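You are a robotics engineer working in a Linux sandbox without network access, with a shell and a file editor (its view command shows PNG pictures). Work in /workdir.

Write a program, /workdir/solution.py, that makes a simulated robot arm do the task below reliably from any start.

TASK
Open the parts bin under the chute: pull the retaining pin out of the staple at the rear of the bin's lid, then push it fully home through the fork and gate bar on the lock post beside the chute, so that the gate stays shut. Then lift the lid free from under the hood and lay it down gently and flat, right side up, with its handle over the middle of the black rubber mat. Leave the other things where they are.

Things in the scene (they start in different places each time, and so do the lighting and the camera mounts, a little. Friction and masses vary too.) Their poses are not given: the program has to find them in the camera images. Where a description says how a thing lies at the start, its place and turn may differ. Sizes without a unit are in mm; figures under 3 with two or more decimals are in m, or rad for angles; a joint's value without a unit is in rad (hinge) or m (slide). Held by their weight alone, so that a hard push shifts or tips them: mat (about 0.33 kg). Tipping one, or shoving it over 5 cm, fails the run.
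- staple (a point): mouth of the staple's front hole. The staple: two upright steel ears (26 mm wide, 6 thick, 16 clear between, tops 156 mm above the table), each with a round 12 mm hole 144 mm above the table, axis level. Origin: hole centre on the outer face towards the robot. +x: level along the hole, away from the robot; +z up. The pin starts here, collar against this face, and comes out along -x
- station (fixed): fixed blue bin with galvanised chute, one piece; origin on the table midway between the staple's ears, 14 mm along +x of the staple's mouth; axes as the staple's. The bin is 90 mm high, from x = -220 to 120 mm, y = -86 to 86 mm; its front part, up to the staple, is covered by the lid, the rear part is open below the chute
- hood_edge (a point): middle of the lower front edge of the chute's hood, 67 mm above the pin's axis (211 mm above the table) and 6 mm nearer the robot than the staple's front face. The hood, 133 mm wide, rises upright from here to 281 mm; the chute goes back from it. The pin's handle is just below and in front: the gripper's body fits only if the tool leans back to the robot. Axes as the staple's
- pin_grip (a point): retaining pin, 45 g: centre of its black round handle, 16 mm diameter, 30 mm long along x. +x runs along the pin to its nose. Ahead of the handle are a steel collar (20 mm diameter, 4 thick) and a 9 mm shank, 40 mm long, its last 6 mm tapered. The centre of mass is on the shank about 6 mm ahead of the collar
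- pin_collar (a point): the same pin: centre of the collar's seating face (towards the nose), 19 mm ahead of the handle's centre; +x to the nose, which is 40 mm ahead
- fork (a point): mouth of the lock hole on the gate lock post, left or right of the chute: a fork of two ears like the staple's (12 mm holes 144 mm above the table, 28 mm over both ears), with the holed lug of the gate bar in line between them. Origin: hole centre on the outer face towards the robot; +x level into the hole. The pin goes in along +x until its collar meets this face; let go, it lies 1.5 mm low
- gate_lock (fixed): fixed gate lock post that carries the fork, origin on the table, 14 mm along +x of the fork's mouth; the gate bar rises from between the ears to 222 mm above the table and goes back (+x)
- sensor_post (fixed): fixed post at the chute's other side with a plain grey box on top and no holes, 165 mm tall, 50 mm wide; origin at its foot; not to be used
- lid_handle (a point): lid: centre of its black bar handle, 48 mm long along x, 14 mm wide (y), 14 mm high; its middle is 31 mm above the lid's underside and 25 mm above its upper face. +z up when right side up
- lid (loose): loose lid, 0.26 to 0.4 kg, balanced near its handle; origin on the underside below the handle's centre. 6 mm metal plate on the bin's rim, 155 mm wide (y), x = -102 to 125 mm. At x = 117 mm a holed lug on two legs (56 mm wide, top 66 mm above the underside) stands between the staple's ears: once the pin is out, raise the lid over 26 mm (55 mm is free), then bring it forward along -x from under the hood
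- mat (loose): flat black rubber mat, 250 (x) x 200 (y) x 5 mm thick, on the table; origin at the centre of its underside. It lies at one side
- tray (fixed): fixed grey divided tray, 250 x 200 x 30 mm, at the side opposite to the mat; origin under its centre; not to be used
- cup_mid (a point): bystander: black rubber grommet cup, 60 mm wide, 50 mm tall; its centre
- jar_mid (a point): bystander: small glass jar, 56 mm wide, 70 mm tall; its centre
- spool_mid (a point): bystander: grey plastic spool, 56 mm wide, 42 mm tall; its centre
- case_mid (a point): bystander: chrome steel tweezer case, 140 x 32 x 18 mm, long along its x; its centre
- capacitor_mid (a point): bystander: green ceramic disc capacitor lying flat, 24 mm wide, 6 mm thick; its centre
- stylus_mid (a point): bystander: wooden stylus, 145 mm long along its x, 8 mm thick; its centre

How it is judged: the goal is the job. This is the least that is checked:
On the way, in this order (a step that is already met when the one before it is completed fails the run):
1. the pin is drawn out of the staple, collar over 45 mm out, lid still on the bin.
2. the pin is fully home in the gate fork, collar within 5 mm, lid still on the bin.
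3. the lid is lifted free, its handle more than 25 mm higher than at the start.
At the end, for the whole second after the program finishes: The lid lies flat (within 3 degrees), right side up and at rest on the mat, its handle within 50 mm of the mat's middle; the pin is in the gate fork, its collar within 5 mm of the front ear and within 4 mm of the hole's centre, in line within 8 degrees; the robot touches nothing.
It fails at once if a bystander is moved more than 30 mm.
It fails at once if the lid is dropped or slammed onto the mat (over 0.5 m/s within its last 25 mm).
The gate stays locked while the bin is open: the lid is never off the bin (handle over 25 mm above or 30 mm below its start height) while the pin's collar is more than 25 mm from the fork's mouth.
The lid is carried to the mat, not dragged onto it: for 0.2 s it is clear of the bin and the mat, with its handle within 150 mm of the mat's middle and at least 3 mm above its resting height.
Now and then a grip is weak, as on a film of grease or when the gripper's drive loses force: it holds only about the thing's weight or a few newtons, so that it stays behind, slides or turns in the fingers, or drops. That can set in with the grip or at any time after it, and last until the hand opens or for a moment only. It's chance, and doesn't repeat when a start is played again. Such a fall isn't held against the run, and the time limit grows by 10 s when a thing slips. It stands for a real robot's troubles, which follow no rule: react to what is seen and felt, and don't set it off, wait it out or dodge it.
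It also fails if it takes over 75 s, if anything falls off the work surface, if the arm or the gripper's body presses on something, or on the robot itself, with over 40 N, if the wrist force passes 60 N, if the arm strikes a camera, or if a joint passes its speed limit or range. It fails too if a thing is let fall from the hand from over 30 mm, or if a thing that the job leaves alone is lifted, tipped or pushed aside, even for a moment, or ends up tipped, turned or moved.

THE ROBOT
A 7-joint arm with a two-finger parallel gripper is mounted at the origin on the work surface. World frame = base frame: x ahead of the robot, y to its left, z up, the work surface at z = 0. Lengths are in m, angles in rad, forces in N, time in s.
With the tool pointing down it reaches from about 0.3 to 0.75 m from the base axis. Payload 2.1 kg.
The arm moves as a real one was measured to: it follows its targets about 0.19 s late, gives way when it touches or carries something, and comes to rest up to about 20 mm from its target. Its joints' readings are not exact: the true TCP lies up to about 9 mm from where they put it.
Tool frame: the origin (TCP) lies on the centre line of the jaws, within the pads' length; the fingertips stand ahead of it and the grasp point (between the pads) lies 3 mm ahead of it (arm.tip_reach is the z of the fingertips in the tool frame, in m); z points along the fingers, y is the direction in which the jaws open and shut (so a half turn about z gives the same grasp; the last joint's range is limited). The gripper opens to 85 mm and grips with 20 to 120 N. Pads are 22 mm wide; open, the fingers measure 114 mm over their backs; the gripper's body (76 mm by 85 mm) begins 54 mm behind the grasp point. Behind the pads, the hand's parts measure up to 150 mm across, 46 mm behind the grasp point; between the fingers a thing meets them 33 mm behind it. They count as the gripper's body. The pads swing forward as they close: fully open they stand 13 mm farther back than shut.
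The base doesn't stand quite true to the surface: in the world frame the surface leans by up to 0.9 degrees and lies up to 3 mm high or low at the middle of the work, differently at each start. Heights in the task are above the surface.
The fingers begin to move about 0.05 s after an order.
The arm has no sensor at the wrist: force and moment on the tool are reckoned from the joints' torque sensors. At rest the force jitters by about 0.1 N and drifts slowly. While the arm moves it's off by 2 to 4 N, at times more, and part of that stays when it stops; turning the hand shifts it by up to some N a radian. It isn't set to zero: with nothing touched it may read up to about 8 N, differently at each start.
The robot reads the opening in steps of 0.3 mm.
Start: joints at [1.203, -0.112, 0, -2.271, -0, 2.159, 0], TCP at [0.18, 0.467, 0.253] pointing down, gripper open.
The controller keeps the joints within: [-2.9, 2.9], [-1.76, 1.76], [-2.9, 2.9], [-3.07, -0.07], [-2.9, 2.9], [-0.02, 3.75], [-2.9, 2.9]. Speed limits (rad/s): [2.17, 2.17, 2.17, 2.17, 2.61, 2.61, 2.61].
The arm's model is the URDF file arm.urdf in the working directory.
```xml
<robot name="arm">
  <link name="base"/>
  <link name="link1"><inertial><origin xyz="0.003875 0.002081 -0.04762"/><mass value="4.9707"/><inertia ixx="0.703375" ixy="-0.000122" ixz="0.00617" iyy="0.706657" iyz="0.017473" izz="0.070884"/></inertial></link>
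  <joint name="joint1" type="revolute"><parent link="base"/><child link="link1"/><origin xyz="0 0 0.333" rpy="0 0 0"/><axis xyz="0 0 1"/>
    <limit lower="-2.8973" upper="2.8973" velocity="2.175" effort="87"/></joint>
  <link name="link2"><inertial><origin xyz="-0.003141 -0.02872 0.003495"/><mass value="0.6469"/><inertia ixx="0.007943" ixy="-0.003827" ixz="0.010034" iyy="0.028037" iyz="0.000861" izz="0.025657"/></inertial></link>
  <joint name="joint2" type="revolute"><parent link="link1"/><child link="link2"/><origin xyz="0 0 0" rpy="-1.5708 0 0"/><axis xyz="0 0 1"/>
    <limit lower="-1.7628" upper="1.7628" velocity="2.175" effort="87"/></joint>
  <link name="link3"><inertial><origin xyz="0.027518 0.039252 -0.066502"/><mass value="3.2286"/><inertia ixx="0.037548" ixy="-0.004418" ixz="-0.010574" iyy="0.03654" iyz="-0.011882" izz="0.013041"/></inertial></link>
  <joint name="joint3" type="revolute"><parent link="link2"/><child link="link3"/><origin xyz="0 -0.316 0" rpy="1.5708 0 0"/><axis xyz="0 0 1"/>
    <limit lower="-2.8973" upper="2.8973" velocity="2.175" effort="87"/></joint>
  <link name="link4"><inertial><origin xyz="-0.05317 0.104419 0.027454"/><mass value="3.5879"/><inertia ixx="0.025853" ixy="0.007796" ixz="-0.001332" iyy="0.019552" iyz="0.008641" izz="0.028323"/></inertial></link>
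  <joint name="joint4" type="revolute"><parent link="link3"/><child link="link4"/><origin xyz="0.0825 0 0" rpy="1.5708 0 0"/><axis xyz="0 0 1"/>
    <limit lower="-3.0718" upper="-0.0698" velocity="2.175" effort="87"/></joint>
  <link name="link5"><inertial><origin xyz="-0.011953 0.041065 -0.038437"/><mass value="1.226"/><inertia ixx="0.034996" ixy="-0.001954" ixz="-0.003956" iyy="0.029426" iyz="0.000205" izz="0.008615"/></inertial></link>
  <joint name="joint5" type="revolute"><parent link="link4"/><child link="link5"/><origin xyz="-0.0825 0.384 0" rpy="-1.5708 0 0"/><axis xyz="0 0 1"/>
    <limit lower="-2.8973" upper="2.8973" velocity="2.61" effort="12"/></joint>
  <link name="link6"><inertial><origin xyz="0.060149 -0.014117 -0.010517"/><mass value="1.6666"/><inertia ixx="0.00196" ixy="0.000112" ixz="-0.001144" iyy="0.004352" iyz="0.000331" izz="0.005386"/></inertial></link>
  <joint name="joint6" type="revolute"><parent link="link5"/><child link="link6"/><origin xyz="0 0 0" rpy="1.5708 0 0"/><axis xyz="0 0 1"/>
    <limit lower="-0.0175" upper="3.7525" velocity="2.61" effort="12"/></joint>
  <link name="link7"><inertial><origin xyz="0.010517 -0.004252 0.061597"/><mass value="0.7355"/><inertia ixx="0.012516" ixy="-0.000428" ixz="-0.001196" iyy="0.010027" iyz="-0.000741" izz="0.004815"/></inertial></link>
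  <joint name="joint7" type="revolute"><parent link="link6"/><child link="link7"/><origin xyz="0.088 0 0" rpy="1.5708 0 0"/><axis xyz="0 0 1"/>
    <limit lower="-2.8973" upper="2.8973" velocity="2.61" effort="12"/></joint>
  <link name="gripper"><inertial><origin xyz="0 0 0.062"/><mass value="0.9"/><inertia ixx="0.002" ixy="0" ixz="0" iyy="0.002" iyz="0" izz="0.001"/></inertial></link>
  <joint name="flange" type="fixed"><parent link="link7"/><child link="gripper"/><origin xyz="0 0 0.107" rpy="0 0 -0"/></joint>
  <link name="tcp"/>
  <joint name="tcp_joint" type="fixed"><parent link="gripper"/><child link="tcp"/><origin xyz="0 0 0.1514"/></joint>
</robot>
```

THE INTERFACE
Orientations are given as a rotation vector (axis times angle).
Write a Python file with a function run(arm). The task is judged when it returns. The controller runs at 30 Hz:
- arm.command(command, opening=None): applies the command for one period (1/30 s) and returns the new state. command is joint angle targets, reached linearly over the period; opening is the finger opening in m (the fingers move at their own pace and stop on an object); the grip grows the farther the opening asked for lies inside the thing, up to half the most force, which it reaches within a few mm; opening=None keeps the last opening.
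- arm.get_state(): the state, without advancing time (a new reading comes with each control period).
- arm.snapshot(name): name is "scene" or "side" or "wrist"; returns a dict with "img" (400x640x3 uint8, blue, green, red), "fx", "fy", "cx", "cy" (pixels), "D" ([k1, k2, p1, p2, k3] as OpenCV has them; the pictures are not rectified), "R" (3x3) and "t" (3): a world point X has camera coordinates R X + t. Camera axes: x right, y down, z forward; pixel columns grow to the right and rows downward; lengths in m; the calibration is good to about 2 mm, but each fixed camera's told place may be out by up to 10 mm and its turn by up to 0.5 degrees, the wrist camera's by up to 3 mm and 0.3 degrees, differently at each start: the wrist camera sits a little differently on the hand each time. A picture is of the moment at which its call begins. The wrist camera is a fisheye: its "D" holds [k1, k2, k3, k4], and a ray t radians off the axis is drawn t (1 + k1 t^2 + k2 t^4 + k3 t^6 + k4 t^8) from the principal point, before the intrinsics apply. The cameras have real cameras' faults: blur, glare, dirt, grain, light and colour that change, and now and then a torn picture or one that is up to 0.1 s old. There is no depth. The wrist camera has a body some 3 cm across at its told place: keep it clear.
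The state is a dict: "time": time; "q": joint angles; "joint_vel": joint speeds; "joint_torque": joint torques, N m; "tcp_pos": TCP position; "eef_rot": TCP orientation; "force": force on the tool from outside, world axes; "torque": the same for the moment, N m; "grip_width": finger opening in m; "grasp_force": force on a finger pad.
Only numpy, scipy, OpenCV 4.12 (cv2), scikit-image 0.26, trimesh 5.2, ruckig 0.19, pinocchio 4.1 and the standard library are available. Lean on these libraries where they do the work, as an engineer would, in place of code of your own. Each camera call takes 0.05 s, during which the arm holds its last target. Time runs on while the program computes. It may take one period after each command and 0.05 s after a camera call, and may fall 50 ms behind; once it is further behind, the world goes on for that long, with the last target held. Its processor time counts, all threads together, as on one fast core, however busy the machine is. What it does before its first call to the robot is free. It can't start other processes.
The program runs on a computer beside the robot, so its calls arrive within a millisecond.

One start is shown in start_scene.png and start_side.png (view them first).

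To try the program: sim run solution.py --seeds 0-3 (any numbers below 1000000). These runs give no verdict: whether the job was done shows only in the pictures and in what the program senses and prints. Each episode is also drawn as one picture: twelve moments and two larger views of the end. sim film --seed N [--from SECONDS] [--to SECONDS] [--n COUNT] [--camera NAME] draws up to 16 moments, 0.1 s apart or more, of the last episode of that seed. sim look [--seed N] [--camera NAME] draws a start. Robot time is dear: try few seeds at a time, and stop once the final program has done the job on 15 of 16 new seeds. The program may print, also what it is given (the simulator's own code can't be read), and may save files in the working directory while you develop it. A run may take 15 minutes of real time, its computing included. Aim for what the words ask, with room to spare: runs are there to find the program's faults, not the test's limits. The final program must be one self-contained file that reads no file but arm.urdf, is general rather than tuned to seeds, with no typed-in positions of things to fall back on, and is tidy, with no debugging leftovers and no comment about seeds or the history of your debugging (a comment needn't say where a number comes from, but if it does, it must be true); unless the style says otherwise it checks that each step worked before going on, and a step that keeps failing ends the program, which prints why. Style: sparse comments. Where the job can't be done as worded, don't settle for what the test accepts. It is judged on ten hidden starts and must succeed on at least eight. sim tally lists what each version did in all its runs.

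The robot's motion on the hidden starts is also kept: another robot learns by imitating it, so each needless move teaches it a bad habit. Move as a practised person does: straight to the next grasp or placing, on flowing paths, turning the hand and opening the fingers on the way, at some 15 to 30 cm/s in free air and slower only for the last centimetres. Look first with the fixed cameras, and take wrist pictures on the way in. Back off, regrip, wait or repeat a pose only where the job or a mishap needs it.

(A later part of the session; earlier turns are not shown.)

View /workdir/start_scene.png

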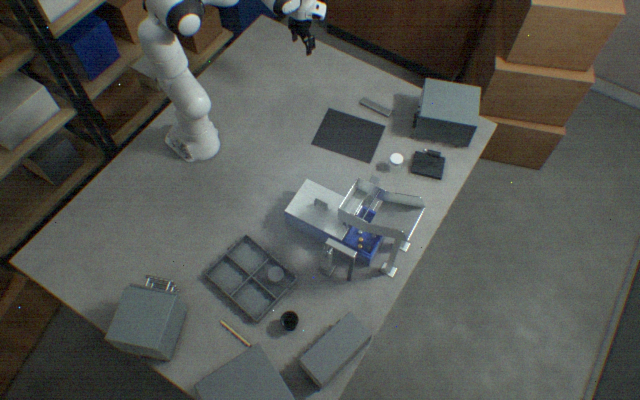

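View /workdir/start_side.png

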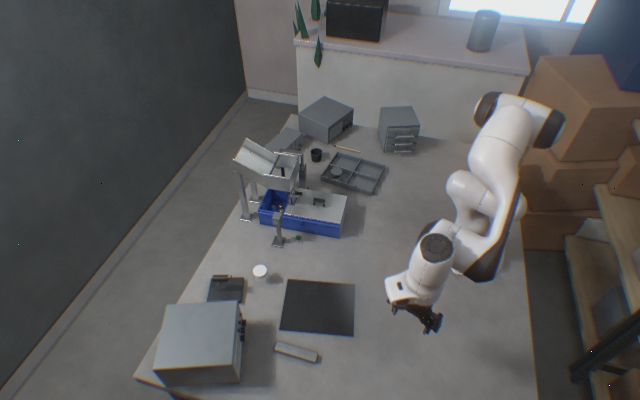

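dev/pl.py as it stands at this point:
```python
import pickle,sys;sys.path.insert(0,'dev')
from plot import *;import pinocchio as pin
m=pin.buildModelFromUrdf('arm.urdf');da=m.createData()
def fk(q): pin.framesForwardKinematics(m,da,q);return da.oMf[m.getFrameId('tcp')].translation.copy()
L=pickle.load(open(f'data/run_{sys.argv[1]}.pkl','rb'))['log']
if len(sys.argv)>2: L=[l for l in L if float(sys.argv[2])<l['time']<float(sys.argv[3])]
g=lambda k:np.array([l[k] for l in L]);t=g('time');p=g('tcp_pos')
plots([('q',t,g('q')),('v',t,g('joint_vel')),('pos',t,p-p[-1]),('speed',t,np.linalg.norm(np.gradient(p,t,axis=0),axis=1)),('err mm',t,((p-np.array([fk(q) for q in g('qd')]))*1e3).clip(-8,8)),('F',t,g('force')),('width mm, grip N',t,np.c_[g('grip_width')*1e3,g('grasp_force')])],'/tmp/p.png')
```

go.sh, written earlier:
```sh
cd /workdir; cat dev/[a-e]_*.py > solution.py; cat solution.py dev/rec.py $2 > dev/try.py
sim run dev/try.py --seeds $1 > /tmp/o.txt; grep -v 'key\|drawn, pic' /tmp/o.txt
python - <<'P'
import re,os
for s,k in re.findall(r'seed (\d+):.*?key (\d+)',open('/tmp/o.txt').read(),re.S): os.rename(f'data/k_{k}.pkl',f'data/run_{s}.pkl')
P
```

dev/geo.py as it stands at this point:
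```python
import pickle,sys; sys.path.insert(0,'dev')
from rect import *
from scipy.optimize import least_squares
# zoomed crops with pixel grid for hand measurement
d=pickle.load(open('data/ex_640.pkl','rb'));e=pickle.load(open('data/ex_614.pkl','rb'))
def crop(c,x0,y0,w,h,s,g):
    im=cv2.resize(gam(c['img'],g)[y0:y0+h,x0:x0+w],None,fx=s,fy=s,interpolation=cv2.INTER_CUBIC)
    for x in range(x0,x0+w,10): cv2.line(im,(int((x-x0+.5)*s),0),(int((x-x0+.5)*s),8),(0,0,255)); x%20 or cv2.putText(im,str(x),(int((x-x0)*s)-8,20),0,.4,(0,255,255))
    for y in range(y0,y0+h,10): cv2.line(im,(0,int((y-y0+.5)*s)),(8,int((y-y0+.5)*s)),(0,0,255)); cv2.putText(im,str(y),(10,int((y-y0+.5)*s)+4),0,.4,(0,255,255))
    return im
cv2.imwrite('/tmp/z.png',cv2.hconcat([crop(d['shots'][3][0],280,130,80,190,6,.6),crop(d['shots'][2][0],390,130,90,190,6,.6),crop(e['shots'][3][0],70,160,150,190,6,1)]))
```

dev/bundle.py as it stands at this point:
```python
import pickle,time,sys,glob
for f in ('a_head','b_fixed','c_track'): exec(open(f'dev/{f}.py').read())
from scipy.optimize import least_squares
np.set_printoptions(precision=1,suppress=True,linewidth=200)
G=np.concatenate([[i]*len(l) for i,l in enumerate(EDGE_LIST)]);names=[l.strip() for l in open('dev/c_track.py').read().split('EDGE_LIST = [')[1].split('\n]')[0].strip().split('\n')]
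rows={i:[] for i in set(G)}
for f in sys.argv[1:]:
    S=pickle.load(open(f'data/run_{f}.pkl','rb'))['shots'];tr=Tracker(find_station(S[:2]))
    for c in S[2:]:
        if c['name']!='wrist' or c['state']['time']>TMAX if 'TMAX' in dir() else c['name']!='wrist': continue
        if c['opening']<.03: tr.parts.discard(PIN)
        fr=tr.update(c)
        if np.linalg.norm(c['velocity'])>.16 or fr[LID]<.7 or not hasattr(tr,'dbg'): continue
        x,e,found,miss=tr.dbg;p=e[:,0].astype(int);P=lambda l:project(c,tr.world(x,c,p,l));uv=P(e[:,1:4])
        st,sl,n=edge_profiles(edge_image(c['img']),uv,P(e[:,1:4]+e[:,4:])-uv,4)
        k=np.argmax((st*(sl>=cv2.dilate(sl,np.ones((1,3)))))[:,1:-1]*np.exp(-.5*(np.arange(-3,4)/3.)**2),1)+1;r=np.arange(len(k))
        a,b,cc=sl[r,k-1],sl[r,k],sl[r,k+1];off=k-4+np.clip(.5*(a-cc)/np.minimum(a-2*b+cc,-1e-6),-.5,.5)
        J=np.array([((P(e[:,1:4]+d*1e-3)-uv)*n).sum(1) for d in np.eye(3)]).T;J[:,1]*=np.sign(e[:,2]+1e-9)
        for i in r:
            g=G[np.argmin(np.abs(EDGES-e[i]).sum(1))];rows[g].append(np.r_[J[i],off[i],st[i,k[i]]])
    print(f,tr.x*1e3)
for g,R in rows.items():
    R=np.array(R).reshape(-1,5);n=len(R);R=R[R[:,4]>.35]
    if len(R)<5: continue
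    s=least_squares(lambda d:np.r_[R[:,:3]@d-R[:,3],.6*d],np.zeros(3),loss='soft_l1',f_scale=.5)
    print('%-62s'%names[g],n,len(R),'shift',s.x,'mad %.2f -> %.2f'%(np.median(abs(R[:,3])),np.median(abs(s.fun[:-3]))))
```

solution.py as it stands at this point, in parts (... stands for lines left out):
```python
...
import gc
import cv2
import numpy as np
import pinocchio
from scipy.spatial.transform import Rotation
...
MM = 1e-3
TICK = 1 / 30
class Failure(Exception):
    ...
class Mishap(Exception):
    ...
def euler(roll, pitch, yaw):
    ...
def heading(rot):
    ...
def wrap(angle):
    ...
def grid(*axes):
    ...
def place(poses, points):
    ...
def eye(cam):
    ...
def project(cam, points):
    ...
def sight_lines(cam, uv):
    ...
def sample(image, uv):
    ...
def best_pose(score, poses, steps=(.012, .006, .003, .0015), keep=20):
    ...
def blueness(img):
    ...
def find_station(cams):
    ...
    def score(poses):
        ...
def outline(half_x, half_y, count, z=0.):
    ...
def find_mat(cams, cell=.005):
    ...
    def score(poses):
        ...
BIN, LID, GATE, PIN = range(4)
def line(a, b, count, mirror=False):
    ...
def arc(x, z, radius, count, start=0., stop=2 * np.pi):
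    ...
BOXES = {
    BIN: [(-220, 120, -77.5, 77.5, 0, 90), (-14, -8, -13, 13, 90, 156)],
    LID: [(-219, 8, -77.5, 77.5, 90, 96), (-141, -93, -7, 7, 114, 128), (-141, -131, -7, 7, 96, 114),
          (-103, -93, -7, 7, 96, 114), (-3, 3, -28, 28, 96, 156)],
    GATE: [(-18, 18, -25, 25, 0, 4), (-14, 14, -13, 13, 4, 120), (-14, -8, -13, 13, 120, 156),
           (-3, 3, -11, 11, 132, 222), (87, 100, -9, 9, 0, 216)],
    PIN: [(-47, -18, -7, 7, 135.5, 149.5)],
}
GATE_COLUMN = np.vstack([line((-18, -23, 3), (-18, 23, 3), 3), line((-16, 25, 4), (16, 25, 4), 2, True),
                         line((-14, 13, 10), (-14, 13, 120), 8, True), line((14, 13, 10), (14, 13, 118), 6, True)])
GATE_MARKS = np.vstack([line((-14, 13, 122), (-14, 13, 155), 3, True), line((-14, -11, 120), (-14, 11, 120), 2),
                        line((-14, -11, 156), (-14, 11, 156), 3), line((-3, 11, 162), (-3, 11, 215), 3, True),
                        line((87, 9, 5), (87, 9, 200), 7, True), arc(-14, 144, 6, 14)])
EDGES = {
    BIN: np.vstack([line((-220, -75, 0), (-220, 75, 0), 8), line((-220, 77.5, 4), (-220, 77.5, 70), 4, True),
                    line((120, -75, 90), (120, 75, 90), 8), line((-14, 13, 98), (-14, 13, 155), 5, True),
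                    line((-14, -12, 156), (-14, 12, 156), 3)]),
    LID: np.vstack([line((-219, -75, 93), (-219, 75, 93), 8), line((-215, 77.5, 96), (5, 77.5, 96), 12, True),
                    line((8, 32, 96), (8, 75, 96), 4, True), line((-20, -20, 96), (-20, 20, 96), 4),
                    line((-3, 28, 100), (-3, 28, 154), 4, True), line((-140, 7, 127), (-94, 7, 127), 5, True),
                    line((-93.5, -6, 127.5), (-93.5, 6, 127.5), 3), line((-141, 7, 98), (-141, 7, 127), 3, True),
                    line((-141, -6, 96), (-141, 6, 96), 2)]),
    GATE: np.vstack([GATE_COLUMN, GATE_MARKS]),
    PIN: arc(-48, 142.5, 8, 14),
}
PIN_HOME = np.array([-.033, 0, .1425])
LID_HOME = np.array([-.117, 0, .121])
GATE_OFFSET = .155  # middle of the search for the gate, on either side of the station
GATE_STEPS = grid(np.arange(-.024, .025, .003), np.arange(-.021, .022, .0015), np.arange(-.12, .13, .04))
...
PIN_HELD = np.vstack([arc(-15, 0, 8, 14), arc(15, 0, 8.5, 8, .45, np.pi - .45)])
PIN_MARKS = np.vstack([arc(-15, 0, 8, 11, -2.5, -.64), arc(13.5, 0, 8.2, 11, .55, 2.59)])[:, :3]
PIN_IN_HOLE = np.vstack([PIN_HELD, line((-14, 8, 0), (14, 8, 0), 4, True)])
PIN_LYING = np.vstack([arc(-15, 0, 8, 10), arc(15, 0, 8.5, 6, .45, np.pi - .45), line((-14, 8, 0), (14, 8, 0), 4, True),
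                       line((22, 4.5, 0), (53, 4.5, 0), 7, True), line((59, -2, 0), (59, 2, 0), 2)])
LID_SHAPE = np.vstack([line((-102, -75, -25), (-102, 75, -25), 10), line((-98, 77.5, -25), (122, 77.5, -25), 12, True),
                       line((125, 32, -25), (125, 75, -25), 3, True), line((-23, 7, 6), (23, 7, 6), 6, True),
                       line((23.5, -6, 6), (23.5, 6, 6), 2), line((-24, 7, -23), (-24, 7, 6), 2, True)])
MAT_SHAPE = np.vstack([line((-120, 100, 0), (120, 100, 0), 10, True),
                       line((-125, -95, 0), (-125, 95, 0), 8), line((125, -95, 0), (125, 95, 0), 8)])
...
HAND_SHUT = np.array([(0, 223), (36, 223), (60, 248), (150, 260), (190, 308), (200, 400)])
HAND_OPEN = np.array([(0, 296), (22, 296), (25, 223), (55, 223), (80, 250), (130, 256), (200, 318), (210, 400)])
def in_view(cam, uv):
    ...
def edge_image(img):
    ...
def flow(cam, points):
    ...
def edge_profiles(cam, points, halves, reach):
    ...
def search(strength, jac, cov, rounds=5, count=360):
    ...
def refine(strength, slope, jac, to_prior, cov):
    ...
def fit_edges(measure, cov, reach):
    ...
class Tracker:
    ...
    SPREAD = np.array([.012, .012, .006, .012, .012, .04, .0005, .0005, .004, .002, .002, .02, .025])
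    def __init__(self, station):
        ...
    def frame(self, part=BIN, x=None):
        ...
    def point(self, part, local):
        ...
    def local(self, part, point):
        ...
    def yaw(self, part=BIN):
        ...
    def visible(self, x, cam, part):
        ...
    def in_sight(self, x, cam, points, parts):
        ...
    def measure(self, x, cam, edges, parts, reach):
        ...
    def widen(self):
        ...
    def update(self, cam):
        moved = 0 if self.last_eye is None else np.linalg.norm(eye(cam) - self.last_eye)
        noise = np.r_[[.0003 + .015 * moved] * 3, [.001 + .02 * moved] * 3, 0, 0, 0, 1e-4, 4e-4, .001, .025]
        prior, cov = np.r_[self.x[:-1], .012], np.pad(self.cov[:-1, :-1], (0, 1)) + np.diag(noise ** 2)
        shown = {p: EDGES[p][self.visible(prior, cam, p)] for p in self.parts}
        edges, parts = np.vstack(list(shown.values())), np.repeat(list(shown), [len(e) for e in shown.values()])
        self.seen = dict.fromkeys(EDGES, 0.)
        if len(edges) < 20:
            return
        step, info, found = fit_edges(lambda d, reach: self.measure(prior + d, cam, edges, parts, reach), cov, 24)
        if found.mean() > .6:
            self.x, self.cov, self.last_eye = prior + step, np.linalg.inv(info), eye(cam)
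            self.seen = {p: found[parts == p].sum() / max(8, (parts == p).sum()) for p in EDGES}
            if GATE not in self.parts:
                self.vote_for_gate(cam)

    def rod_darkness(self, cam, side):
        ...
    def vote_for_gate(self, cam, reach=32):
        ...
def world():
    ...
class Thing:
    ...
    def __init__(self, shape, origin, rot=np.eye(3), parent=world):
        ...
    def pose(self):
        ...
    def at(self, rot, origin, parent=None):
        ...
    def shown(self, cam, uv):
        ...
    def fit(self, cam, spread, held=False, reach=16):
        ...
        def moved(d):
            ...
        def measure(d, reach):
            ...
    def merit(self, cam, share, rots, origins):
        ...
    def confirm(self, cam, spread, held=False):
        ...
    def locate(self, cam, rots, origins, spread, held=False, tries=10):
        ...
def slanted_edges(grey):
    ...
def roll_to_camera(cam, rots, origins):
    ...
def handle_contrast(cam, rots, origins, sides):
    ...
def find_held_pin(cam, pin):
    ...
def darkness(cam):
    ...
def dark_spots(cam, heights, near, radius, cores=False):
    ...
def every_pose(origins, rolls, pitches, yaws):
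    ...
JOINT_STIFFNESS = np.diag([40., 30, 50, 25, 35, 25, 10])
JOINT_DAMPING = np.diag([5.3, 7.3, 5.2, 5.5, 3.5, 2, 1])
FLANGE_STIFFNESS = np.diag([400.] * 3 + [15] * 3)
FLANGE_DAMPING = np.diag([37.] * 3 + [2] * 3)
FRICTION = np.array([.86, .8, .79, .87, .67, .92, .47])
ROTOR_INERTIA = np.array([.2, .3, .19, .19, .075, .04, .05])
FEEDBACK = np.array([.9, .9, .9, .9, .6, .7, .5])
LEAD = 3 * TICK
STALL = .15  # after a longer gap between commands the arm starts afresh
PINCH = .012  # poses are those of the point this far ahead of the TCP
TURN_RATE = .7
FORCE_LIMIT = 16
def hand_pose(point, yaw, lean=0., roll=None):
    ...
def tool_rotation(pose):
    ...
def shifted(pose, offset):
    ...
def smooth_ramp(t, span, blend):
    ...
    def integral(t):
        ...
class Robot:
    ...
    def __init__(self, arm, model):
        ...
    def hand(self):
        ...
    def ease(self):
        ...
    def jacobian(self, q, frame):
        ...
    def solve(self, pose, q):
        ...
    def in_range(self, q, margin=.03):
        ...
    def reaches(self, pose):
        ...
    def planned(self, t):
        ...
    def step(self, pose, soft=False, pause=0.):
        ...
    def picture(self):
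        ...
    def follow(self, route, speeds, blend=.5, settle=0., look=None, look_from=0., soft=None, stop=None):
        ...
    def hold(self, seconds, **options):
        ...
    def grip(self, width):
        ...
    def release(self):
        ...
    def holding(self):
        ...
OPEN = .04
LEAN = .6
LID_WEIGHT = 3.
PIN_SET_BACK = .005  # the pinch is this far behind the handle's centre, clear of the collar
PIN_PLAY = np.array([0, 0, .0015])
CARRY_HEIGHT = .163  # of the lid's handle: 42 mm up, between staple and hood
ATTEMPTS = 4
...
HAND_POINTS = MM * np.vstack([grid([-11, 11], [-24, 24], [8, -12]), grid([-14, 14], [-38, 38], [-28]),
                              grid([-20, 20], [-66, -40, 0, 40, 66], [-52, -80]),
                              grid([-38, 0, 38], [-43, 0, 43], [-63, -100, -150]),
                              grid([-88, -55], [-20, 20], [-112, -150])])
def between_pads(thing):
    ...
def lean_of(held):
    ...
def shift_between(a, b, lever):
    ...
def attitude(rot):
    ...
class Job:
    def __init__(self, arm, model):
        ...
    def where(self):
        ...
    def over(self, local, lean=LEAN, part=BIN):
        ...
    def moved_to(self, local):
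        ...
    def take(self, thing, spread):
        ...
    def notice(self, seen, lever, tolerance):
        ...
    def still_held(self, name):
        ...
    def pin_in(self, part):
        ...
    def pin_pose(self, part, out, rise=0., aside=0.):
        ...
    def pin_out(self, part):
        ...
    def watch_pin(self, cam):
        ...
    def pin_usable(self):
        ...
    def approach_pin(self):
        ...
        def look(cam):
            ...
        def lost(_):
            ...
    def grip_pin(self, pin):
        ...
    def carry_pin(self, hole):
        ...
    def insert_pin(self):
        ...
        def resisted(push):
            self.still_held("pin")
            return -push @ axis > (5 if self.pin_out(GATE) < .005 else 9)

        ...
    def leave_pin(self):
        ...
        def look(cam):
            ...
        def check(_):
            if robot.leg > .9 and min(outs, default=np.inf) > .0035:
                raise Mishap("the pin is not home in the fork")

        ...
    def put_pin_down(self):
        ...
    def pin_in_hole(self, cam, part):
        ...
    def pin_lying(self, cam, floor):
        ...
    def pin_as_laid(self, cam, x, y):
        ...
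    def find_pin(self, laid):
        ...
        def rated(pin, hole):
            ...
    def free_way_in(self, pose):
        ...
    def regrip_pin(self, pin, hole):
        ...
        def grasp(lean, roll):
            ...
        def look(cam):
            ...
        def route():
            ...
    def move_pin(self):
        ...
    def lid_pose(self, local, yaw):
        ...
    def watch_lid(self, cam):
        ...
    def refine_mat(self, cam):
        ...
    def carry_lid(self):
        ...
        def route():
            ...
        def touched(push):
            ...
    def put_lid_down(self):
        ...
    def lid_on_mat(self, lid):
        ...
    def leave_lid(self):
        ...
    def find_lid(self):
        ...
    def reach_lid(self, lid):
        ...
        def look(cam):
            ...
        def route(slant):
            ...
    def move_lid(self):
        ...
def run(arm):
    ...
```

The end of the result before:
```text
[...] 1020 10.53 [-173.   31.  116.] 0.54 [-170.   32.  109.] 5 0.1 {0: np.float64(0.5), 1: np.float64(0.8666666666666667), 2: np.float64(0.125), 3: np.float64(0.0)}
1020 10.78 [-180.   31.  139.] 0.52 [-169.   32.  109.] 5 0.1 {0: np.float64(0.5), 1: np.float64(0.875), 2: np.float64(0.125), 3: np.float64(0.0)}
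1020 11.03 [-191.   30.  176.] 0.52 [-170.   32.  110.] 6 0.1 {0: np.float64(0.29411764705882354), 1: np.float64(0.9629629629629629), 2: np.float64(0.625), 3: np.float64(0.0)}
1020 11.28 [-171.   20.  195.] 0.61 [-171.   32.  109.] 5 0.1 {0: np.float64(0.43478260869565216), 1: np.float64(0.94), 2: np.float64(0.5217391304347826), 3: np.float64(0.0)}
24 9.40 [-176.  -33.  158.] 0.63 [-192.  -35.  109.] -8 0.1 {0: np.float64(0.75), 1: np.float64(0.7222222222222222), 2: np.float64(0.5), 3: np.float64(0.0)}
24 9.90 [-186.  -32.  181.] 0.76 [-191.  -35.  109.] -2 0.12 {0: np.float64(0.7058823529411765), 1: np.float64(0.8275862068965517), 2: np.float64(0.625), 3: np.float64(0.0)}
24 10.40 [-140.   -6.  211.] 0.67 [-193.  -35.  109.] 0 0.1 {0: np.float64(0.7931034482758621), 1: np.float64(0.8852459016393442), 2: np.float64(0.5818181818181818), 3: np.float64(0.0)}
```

```bash
cd /workdir && bash dev/go.sh 102 /tmp/pd.py; bash dev/go.sh 104-109
```

```text
seed 102: ran (27.64 s, 0.57 s of it while the program computed)
  peaks (forces smoothed over 0.04 s; joint_speed as a share of its limit): {'wrist_N': 5.44, 'joint_speed': 0.55}
  printed:
    Mishap: test.
      10.1 put_pin_down 
      11.1 find_pin (array([-171.9,   26.8,  109.3]), array([-0. ,  9.2,  0.1]), None)
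      12.8 regrip_pin 
      16.8 insert_pin ('out 4.3', array([ 0.2,  0. , -0. , -0.1,  0.1,  0.2, -0. ,  0.1, -0.1]))
    Mishap: the pin is not home in the fork.
      21.2 find_pin (array([-41.5, 153.5, 141.7]), array([ 0.1, -2.9, -5. ]), 2)
      23.3 regrip_pin 
      23.7 insert_pin ('out 2.0', array([-0.2, -0. ]))
    Done: the pin is in the fork and the lid is on the mat.
1 run
seed 104: ran (18.62 s, 0.7 s of it while the program computed)
  peaks (forces smoothed over 0.04 s; joint_speed as a share of its limit): {'wrist_N': 9.42, 'joint_speed': 0.5}
  printed:
      9.0 insert_pin ('out 0.1', array([1. , 0.7, 0.9, 0.7, 1. , 1. , 0.9, 0.9, 0.6]))
      17.3 lid_on_mat (array([ 0.3, -0.5, 31. ]), np.True_)
    Done: the pin is in the fork and the lid is on the mat.
seed 105: ran (18.95 s, 0.98 s of it while the program computed)
  peaks (forces smoothed over 0.04 s; joint_speed as a share of its limit): {'wrist_N': 9.71, 'joint_speed': 0.52}
  printed:
      9.2 insert_pin ('out -0.3', array([-1.3, -1.4, -1.4, -1.4, -1.5, -1.6, -1.6, -1.5, -1.7]))
      17.6 lid_on_mat (array([-0.1,  0.2, 30.3]), np.True_)
    Done: the pin is in the fork and the lid is on the mat.
seed 106: ran (18.94 s, 1.24 s of it while the program computed)
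  peaks (forces smoothed over 0.04 s; joint_speed as a share of its limit): {'wrist_N': 9.82, 'joint_speed': 0.52}
  printed:
      9.4 insert_pin ('out 0.9', array([0.8, 1. , 0.8, 0.8, 0.7, 0.6, 0.6, 0.5, 0.7]))
      17.6 lid_on_mat (array([-0.6, -0.5, 29.3]), np.True_)
    Done: the pin is in the fork and the lid is on the mat.
seed 107: ran (18.32 s, 0.46 s of it while the program computed)
  peaks (forces smoothed over 0.04 s; joint_speed as a share of its limit): {'wrist_N': 9.94, 'joint_speed': 0.52}
  printed:
      8.8 insert_pin ('out -1.8', array([-1.1, -0.9, -1. , -1.2, -1.1, -1.1, -1. , -1.1, -1. ]))
      17.0 lid_on_mat (array([ 0.8,  2.4, 35.7]), np.True_)
    Done: the pin is in the fork and the lid is on the mat.
seed 108: ran (17.88 s, 0.3 s of it while the program computed)
  peaks (forces smoothed over 0.04 s; joint_speed as a share of its limit): {'wrist_N': 13.26, 'joint_speed': 0.51}
  printed:
      8.7 insert_pin ('out -0.1', array([1.5, 1.4, 1.3, 1.2, 1.2, 1.3, 1.3, 1.3, 1.2]))
      16.6 lid_on_mat (array([-0.6, -1.2, 30.8]), np.True_)
    Done: the pin is in the fork and the lid is on the mat.
seed 109: ran (17.6 s, 0.28 s of it while the program computed)
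  peaks (forces smoothed over 0.04 s; joint_speed as a share of its limit): {'wrist_N': 11.57, 'joint_speed': 0.52}
  printed:
      8.5 insert_pin ('out 0.4', array([-1.6, -1.6, -1.5, -1.6, -1.7, -1.8, -1.7, -1.8, -1.7]))
      16.3 lid_on_mat (array([ 0.3,  2. , 32.9]), np.True_)
    Done: the pin is in the fork and the lid is on the mat.
6 run
```

```bash
cd /workdir && python dev/pl.py 102 14 25; python - <<'P'
import pickle,numpy as np
for s in range(104,110):
    L=pickle.load(open(f'/workdir/data/run_{s}.pkl','rb'))['log'];t=np.array([x['time'] for x in L]);d=np.diff(t)
    print(s,[(round(a,1),round(b,2)) for a,b in zip(t[:-1][d>.09].tolist(),d[d>.09].tolist())],t[0],[(round(x['time'],2),round(x['grasp_force'])) for x in L if 0<x['grasp_force']<50])
P
```

View /tmp/p.png

```text
104 [] 0.8333 [(5.07, 36), (9.05, 18), (16.23, 5)]
105 [] 1.025 [(5.06, 0), (5.09, 36), (9.22, 18), (12.07, 1), (12.11, 1), (16.48, 5)]
106 [] 1.3167 [(5.48, 34), (9.47, 20), (12.28, 1), (16.5, 6)]
107 [] 0.5917 [(4.86, 39), (8.91, 15), (11.79, 4), (15.94, 2)]
108 [] 0.4333 [(4.73, 38), (8.72, 16), (11.57, 0), (15.5, 2)]
109 [] 0.4167 [(4.55, 1), (4.58, 35), (8.53, 18), (11.32, 0), (11.35, 1), (15.22, 5)]
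```

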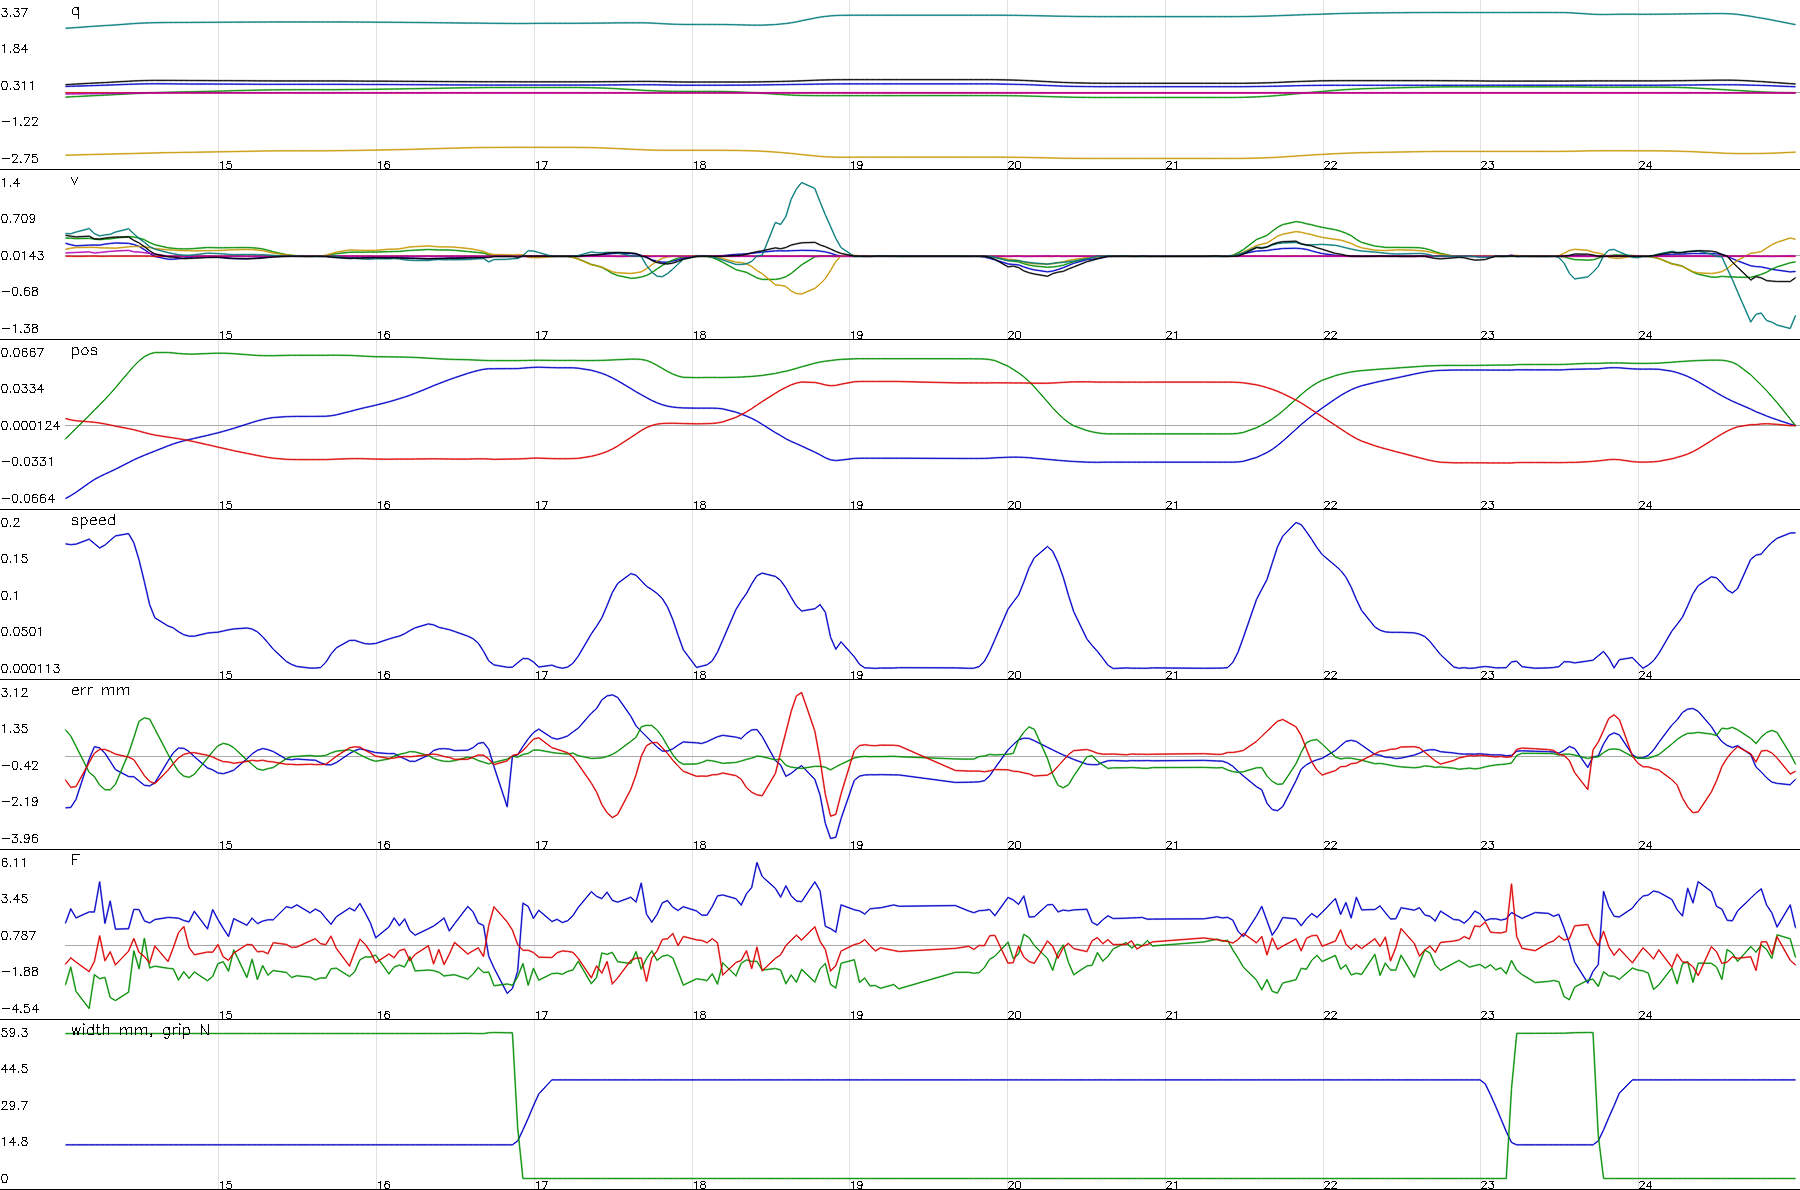

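```bash
cd /workdir && cat > dev/t13.py <<'P'
import pickle,time,sys
exec(open('solution.py').read())
T=[]
for s in map(int,sys.argv[1:]):
    D=pickle.load(open(f'data/run_{s}.pkl','rb'));S=D['shots'];j=Job.__new__(Job);j.tracker=tr=Tracker(find_station(S[:2]));L=D['log']
    rel=[b['time'] for a,b in zip(L,L[1:]) if a.get('op')==0 and b.get('op')];o=[]
    for c in S[2:]:
        c['edges']=edge_image(c['img']);t=c['state']['time']
        if c['opening']<.03: tr.parts.discard(PIN)
        tr.update(c)
        h=tr.local(GATE,c['hand'][1])
        if any(0<t-r<1.1 for r in rel) and abs(h[1])<.03 and c['opening']>.028:
            p,sh=j.pin_in(GATE).fit(c,[.006, .001, .0007, 0, .03, .02]);o.append('| %.1f sh%.2f out%.1f g%.2f'%(t,sh,(PIN_HOME[0]-p.origin[0])*1e3,tr.seen[GATE]))
            if s==102:
                r,og=p.pose();im=cv2.resize((255*(c['img']/c['img'][150:300,280:360].max())**.8).clip(0,255).astype(np.uint8),None,fx=4,fy=4,interpolation=cv2.INTER_CUBIC)
                uv=(project(c,PIN_IN_HOLE[:,:3]@(r@roll_to_camera(c,r[None],og[None])[0]).T+og)+.5)*4
                for u in uv: cv2.circle(im,tuple(u.astype(int)),2,(0,0,255),-1)
                for u in (project(c,np.array([tr.point(GATE,e[:3]) for e in GATE_MARKS]))+.5)*4: cv2.circle(im,tuple(u.astype(int)),2,(0,255,0),-1)
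                T.append(cv2.getRectSubPix(im,(440,440),tuple(uv.mean(0))))
    print(s,*o)
T+=[T[0]*0]*(-len(T)%4)
cv2.imwrite('/tmp/z.png',cv2.vconcat([cv2.hconcat(T[i:i+4]) for i in range(0,len(T),4)]))
P
python dev/t13.py 102 100 101 104 105 106 107 108 109 20 21 22 23 12 13
```

View /tmp/z.png

```text
102 | 17.3 sh0.60 out2.4 g0.00 | 24.4 sh0.73 out1.8 g0.00
100 | 9.4 sh0.87 out-0.4 g0.71 | 9.6 sh0.80 out-0.5 g0.73 | 9.9 sh0.67 out0.1 g0.71 | 10.1 sh0.70 out-0.8 g0.62
101 | 9.2 sh0.87 out-0.9 g0.79 | 9.5 sh0.83 out-0.7 g0.80 | 9.7 sh0.77 out-0.1 g0.83 | 10.0 sh0.70 out-1.4 g0.72
104 | 9.2 sh0.73 out-0.1 g0.73 | 9.4 sh0.83 out-0.3 g0.77 | 9.7 sh0.77 out0.0 g0.65 | 9.9 sh0.57 out-1.2 g0.70
105 | 9.4 sh0.93 out1.1 g0.73 | 9.6 sh0.97 out1.1 g0.73 | 9.9 sh0.70 out1.8 g0.76 | 10.1 sh0.70 out0.9 g0.67
106 | 9.6 sh0.90 out-0.6 g0.72 | 9.8 sh0.90 out-0.7 g0.76 | 10.1 sh0.80 out0.0 g0.64 | 10.3 sh0.60 out-1.3 g0.58
107 | 9.0 sh0.87 out-0.7 g0.73 | 9.3 sh0.83 out-0.9 g0.71 | 9.5 sh0.87 out-0.6 g0.65 | 9.8 sh0.67 out-1.4 g0.60
108 | 8.8 sh0.73 out0.3 g0.80 | 9.1 sh0.83 out-0.3 g0.78 | 9.3 sh0.67 out0.4 g0.75 | 9.6 sh0.53 out-1.6 g0.81
109 | 8.7 sh0.80 out-0.2 g0.81 | 8.9 sh0.87 out-0.2 g0.79 | 9.2 sh0.77 out0.4 g0.71 | 9.4 sh0.77 out-1.1 g0.62
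20 | 9.1 sh0.70 out-0.3 g0.80 | 9.4 sh0.80 out-0.3 g0.75 | 9.6 sh0.67 out0.1 g0.77 | 9.9 sh0.63 out-1.3 g0.75
21 | 8.8 sh0.77 out-0.8 g0.67 | 9.1 sh0.83 out-0.8 g0.67 | 9.3 sh0.77 out-0.5 g0.65 | 9.6 sh0.53 out-0.2 g0.58
22 | 8.8 sh0.73 out0.4 g0.73 | 9.1 sh0.80 out-0.1 g0.73 | 9.7 sh0.77 out-1.3 g0.67
23 | 9.1 sh0.83 out-0.8 g0.65 | 9.3 sh0.87 out-1.0 g0.75 | 9.6 sh0.77 out-0.6 g0.60 | 9.8 sh0.77 out-1.5 g0.65
12 | 8.7 sh0.80 out-0.7 g0.63 | 9.0 sh0.90 out-0.8 g0.65 | 9.2 sh0.83 out-0.2 g0.58 | 9.5 sh0.70 out-1.5 g0.00
13 | 9.0 sh0.83 out-0.1 g0.76 | 9.3 sh0.90 out-0.4 g0.76 | 9.5 sh0.77 out0.3 g0.71 | 9.8 sh0.63 out-1.1 g0.74
```

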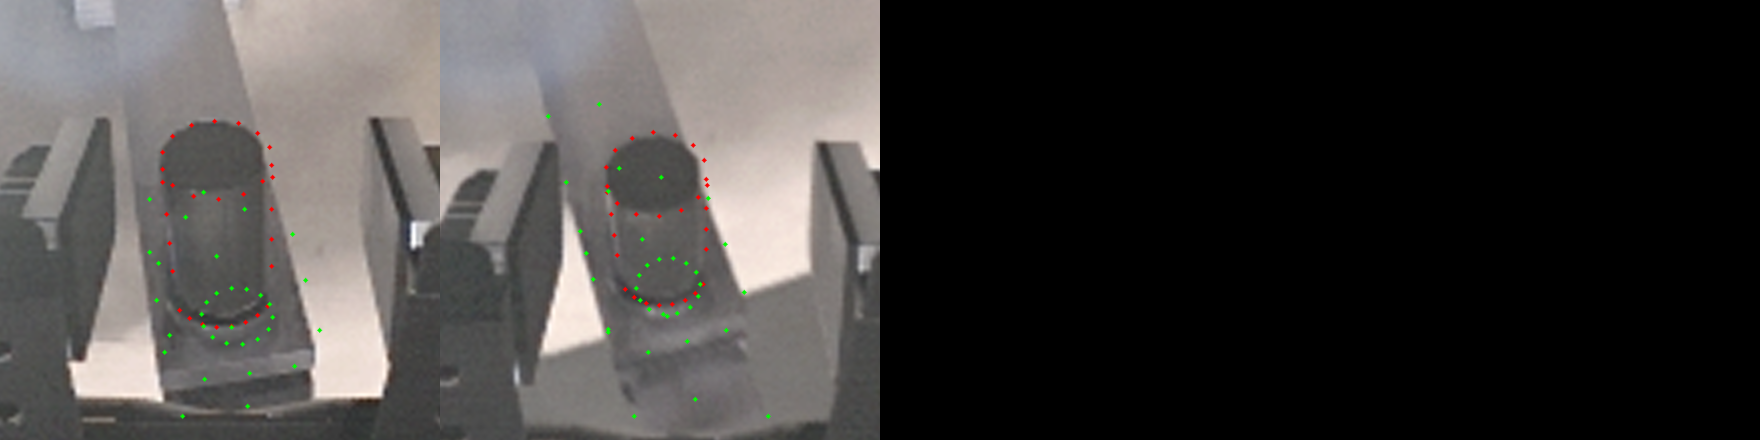

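```bash
cd /workdir && cat > dev/t14.py <<'P'
import pickle,time,sys
exec(open(sys.argv[1]).read())
_f=fit_edges;R=[]
def fit_edges(m,c,r):
    o=_f(m,c,r);R.append(o[2]);return o
for s in map(int,sys.argv[2:]):
    D=pickle.load(open(f'data/run_{s}.pkl','rb'));S=D['shots'];tr=Tracker(find_station(S[:2]));o=[];g=[]
    for c in S[2:36]:
        c['edges']=edge_image(c['img']);t=c['state']['time']
        if c['opening']<.03: tr.parts.discard(PIN)
        R.clear();tr.update(c);o.append('%2d'%(R[0].mean()*100) if R else '--');g.append('%2d'%(tr.seen[GATE]*100))
        if abs(tr.local(GATE,c['hand'][1])[1])<.01 and c['opening']<.02: last=tr.point(GATE,[-.014,0,.144])*1e3
    print(s,*o,last.round(1));print(' '*len(str(s)),*g)
P
python dev/t14.py solution.py 102 1020 100 101 104 105 106 107 108 109 7 12 21 24
```

```text
102 56 60 58 64 83 85 82 85 87 88 87 88 85 81 87 74 56 52 48 73 76 50 37 57 55 52 54 50 58 70 66 64 70 67 [626.3 200.  145. ]
     0  0  0  0  0  0 75 80 86 87 86 87 84 75 78 77  0  0  0 47 55  0  0  0  0  0  0  0  0  0  0  0  0  0
1020 64 66 67 79 90 90 86 83 85 89 92 90 90 84 91 75 62 56 51 75 75 68 68 63 70 71 74 86 81 80 81 84 67 75 [625.8 199.7 145.3]
      0  0  0  0  0  0 81 76 84 86 93 90 92 85 89 75 43  0  0 52 61 12 12 12 62 52 61 80 70 69 75 81 66 68
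100 73 89 62 70 78 84 82 83 86 91 91 92 91 86 90 92 40 48 49 84 86 85 88 90 87 86 92 83 82 78 72 43 51 54 [ 607.5 -117.9  149.3]
     0  0 41 56 54 71 70 75 70 84 85 86 86 77 80 84  0  0  0 66 64 64 70 82 78 80 85 70 72 70 62  0  0  0
101 64 61 55 54 85 88 88 87 90 91 90 89 91 81 86 71 40 44 55 77 87 82 88 93 89 90 87 90 82 85 81 71 42 54 [ 609.2 -220.   151.4]
     0  0  0  0  0 80 81 83 85 90 87 85 89 78 81 71  0  0  0 88 88 83 83 89 100 95 92 100 78 80 83 71  0  0
104 60 72 65 77 93 90 90 95 94 91 94 94 96 88 95 87 46 51 51 75 83 80 80 75 85 83 82 78 80 71 65 38 56 70 [ 641.6 -165.9  148.4]
     0  0  0 75 83 78 86 90 93 93 91 91 95 87 94 81  0  0  0 75 80 76 76 76 78 85 76 72 77 65 69  0  0 50
105 54 56 51 79 87 95 90 91 91 88 89 89 88 82 84 73 52 50 56 84 90 93 94 93 92 94 93 93 83 84 84 67 36 43 [652.4 235.  153.1]
     0  0  0  0  0  0 78 81 87 80 87 87 84 75 71 73  0  0  0 82 88 94 94 95 90 91 88 92 73 73 76 67  0  0
106 63 65 52 66 82 81 83 81 84 86 90 92 91 86 90 82 52 52 52 85 89 89 86 86 87 86 88 84 84 74 68 47 52 62 [ 618.6 -151.   148.2]
     0  0  0 53 60 64 70 75 79 83 85 88 85 78 85 86  0  0  0 70 72 77 72 70 76 79 80 72 75 63 57  0  0 44
107 53 46 47 58 87 83 84 80 85 84 87 91 89 78 74 69 45 38 63 86 88 90 87 87 81 82 86 83 80 70 65 40 43 33 [ 665.4 -152.4  148.2]
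     0  0  0  0  0  0 80 84 85 87 92 95 92 83 82 82  0  0 15 66 66 77 66 75 76 70 76 72 71 65 60  0  0  0
108 64 64 58 72 94 87 89 87 83 86 90 91 90 86 90 85 44 47 59 94 94 94 92 94 86 92 91 87 86 76 71 40 56 54 [655.4 116.7 153.5]
     0  0  0  0  0 72 85 79 83 85 88 90 86 88 84 90  0  0  0 100 100 100 100 100 100 100 100 79 77 74 80  0  0  0
109 63 66 56 76 85 88 88 88 90 93 92 94 93 88 91 88 33 48 54 88 92 91 94 89 91 89 94 86 88 82 70 46 63 84 [ 641.9 -149.2  153.7]
     0  0  0 64 74 75 82 87 88 90 90 91 90 83 84 90  0  0  0 73 78 75 88 76 84 80 90 81 79 71 62  0 60 50
7 71 77 94 94 89 84 86 91 88 89 85 91 70 55 50 58 86 83 85 88 90 90 87 85 81 81 75 59 39 51 85 88 90 92 [628.9 228.  154.9]
   0  0  0  0 80 72 79 87 84 85 75 84 70  0  0  0 94 94 94 100 100 100 100 100 74 75 72  0  0  0 12  0  0  0
12 54 63 75 86 90 91 86 86 90 91 91 90 87 78 87 78 50 53 48 76 74 81 69 80 76 75 80 75 76 66 50 40 45 52 [673.3 216.  150.2]
    0  0  0  0  0  0 76 75 87 87 87 87 81 73 81 70  0  0  0 58 58 76 76 70 66 63 69 62 64 57  0  0  0  0
21 56 48 56 76 88 96 87 88 85 89 92 92 90 77 88 82 36 53 57 87 84 93 85 91 87 87 88 87 81 82 79 65 46 52 [615.  -86.7 151. ]
    0  0  0  0  0  0 71 74 74 81 88 86 85 62 71 69  0  0  0 70 52 82 76 76 63 71 71 71 66 66 64 57  0  0
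24 51 47 87 89 85 87 93 93 92 85 54 44 72 75 75 93 93 93 59 74 75 82 79 79 73 62 57 78 81 84 84 81 84 75 [ 602.4 -127.9  145.7]
    0  0  0  0  0 86 93 93 93 83  0  0 50 62 58 87 85 87  0  0  0  0  0  0  0  0  0 90 100 100 100 81 81 64
```

```bash
cd /workdir && python - <<'P'
def sub(f,a,b):
    s=open(f).read(); assert s.count(a)==1,(f,a); open(f,'w').write(s.replace(a,b))
f='dev/c_track.py'
sub(f,'''        if found.mean() > .6:
''','''        steady = GATE in self.parts and np.linalg.norm(cam["velocity"]) < .08
        if found.mean() > (.42 if steady else .6):
''')
P
cat dev/[a-e]_*.py > solution.py; python dev/t14.py solution.py 102 1020 12 24 107; python dev/t13.py 102 12
```

View /tmp/z.png

```text
102 56 60 58 64 83 85 82 85 87 88 87 88 85 81 87 74 56 52 48 73 76 50 42 54 45 55 68 56 59 70 66 58 67 64 [626.3 200.  145. ]
     0  0  0  0  0  0 75 80 86 87 86 87 84 75 78 77  0  0  0 47 55 12 12  0 50 37 37  0  0  0  0  0  0  0
1020 64 66 67 79 90 90 86 83 85 89 92 90 90 84 91 75 62 56 51 75 75 68 68 63 70 71 74 86 81 80 81 84 67 75 [625.8 199.7 145.3]
      0  0  0  0  0  0 81 76 84 86 93 90 92 85 89 75 43  0  0 52 61 12 12 12 62 52 61 80 70 69 75 81 66 68
12 54 63 75 86 90 91 86 86 90 91 91 90 87 78 87 78 50 53 48 76 74 81 69 80 76 75 80 75 76 66 50 40 45 52 [673.3 216.  150.2]
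    0  0  0  0  0  0 76 75 87 87 87 87 81 73 81 70  0  0  0 58 58 76 76 70 66 63 69 62 64 57  0  0  0  0
24 51 47 87 89 85 87 93 93 92 85 54 44 72 75 75 93 93 93 59 74 75 82 79 79 73 62 57 78 81 84 84 81 84 75 [ 602.4 -127.9  145.7]
    0  0  0  0  0 86 93 93 93 83  0  0 50 62 58 87 85 87  0  0  0  0  0  0  0  0  0 90 100 100 100 81 81 64
107 53 46 47 58 87 83 84 80 85 84 87 91 89 78 74 69 45 38 63 86 88 90 87 87 81 82 86 83 80 70 65 40 43 33 [ 665.4 -152.4  148.2]
     0  0  0  0  0  0 80 84 85 87 92 95 92 83 82 82  0  0 15 66 66 77 66 75 76 70 76 72 71 65 60  0  0  0
102 | 17.3 sh0.60 out3.6 g0.59 | 24.4 sh0.67 out1.4 g0.00
12 | 8.7 sh0.80 out-0.7 g0.63 | 9.0 sh0.90 out-0.8 g0.65 | 9.2 sh0.83 out-0.2 g0.58 | 9.5 sh0.70 out-1.5 g0.00
```

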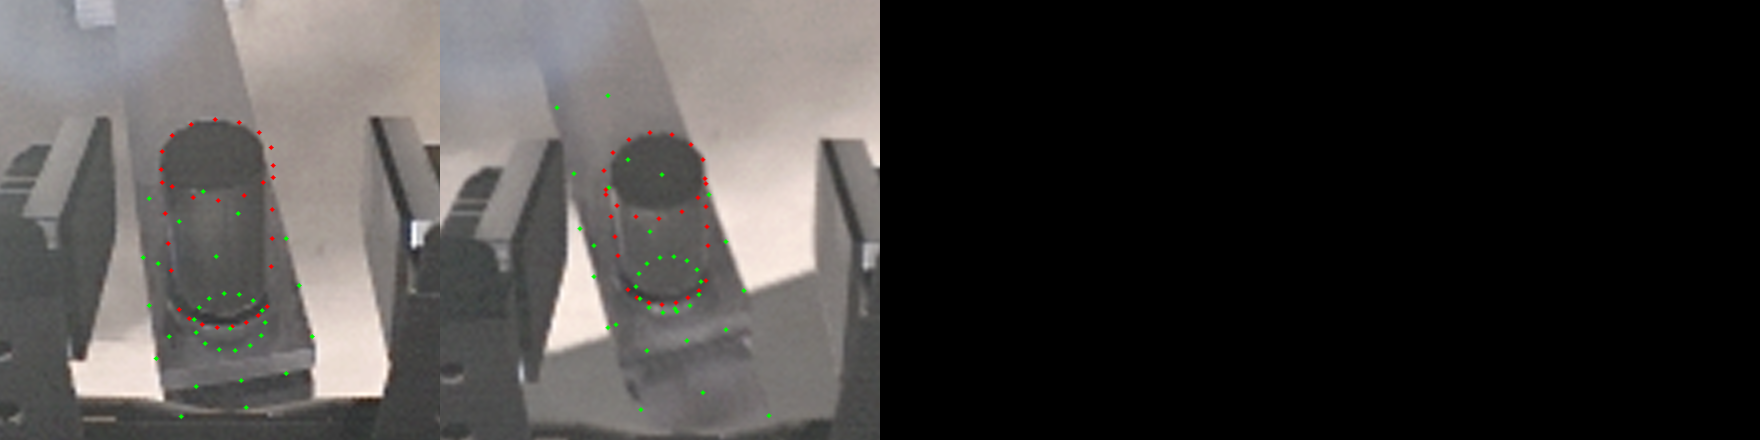

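```bash
cd /workdir && python - <<'P'
def sub(f,a,b):
    s=open(f).read(); assert s.count(a)==1,(f,a); open(f,'w').write(s.replace(a,b))
sub('dev/c_track.py','''        steady = GATE in self.parts and np.linalg.norm(cam["velocity"]) < .08
        if found.mean() > (.42 if steady else .6):
''','''        if found.mean() > .6:
''')
f='dev/e_job.py'
sub(f,"(5 if self.pin_out(GATE) < .005 else 9)","(6 if self.pin_out(GATE) < .005 else 9)")
sub(f,"default=np.inf) > .0035","default=np.inf) > .004")
P
cat dev/[a-e]_*.py > solution.py; awk 'length>120' solution.py; sed -n '/^class Job/,$p' solution.py | grep -n '#'; sim run solution.py --seeds 200-205
```

```text
5:        self.doubts = []  # sightings of the held thing that disagree with `held`
6:        self.centres = []  # of the pads, as the wrist camera sees them
51:    # ------------------------------------------------------------ pin
321:    # ------------------------------------------------------------ lid
479:    gc.freeze()  # keeps garbage collections short
seed 200: ran (18.63 s, 0.35 s of it while the program computed)
  peaks (forces smoothed over 0.04 s; joint_speed as a share of its limit): {'wrist_N': 11.3, 'joint_speed': 0.51}
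  printed:
    Done: the pin is in the fork and the lid is on the mat.
seed 201: ran (17.89 s, 0.46 s of it while the program computed)
  peaks (forces smoothed over 0.04 s; joint_speed as a share of its limit): {'wrist_N': 7.09, 'joint_speed': 0.52}
  printed:
    Done: the pin is in the fork and the lid is on the mat.
seed 202: ran (18.02 s, 0.3 s of it while the program computed)
  peaks (forces smoothed over 0.04 s; joint_speed as a share of its limit): {'wrist_N': 13.02, 'joint_speed': 0.53}
  printed:
    Done: the pin is in the fork and the lid is on the mat.
seed 203: ran (18.02 s, 0.37 s of it while the program computed)
  peaks (forces smoothed over 0.04 s; joint_speed as a share of its limit): {'wrist_N': 10.18, 'joint_speed': 0.52}
  printed:
    Done: the pin is in the fork and the lid is on the mat.
seed 204: ran (17.52 s, 0.11 s of it while the program computed)
  peaks (forces smoothed over 0.04 s; joint_speed as a share of its limit): {'wrist_N': 13.31, 'joint_speed': 0.51}
  printed:
    Done: the pin is in the fork and the lid is on the mat.
seed 205: ran (18.03 s, 0.23 s of it while the program computed)
  peaks (forces smoothed over 0.04 s; joint_speed as a share of its limit): {'wrist_N': 10.02, 'joint_speed': 0.51}
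  printed:
    Done: the pin is in the fork and the lid is on the mat.
seed 200 drawn, picture: /workdir/pics/film_79_200.png
seed 201 drawn, picture: /workdir/pics/film_79_201.png
seed 202 drawn, picture: /workdir/pics/film_79_202.png
seed 203 drawn, picture: /workdir/pics/film_79_203.png
seed 204 drawn, picture: /workdir/pics/film_79_204.png
seed 205 drawn, picture: /workdir/pics/film_79_205.png
6 run
```

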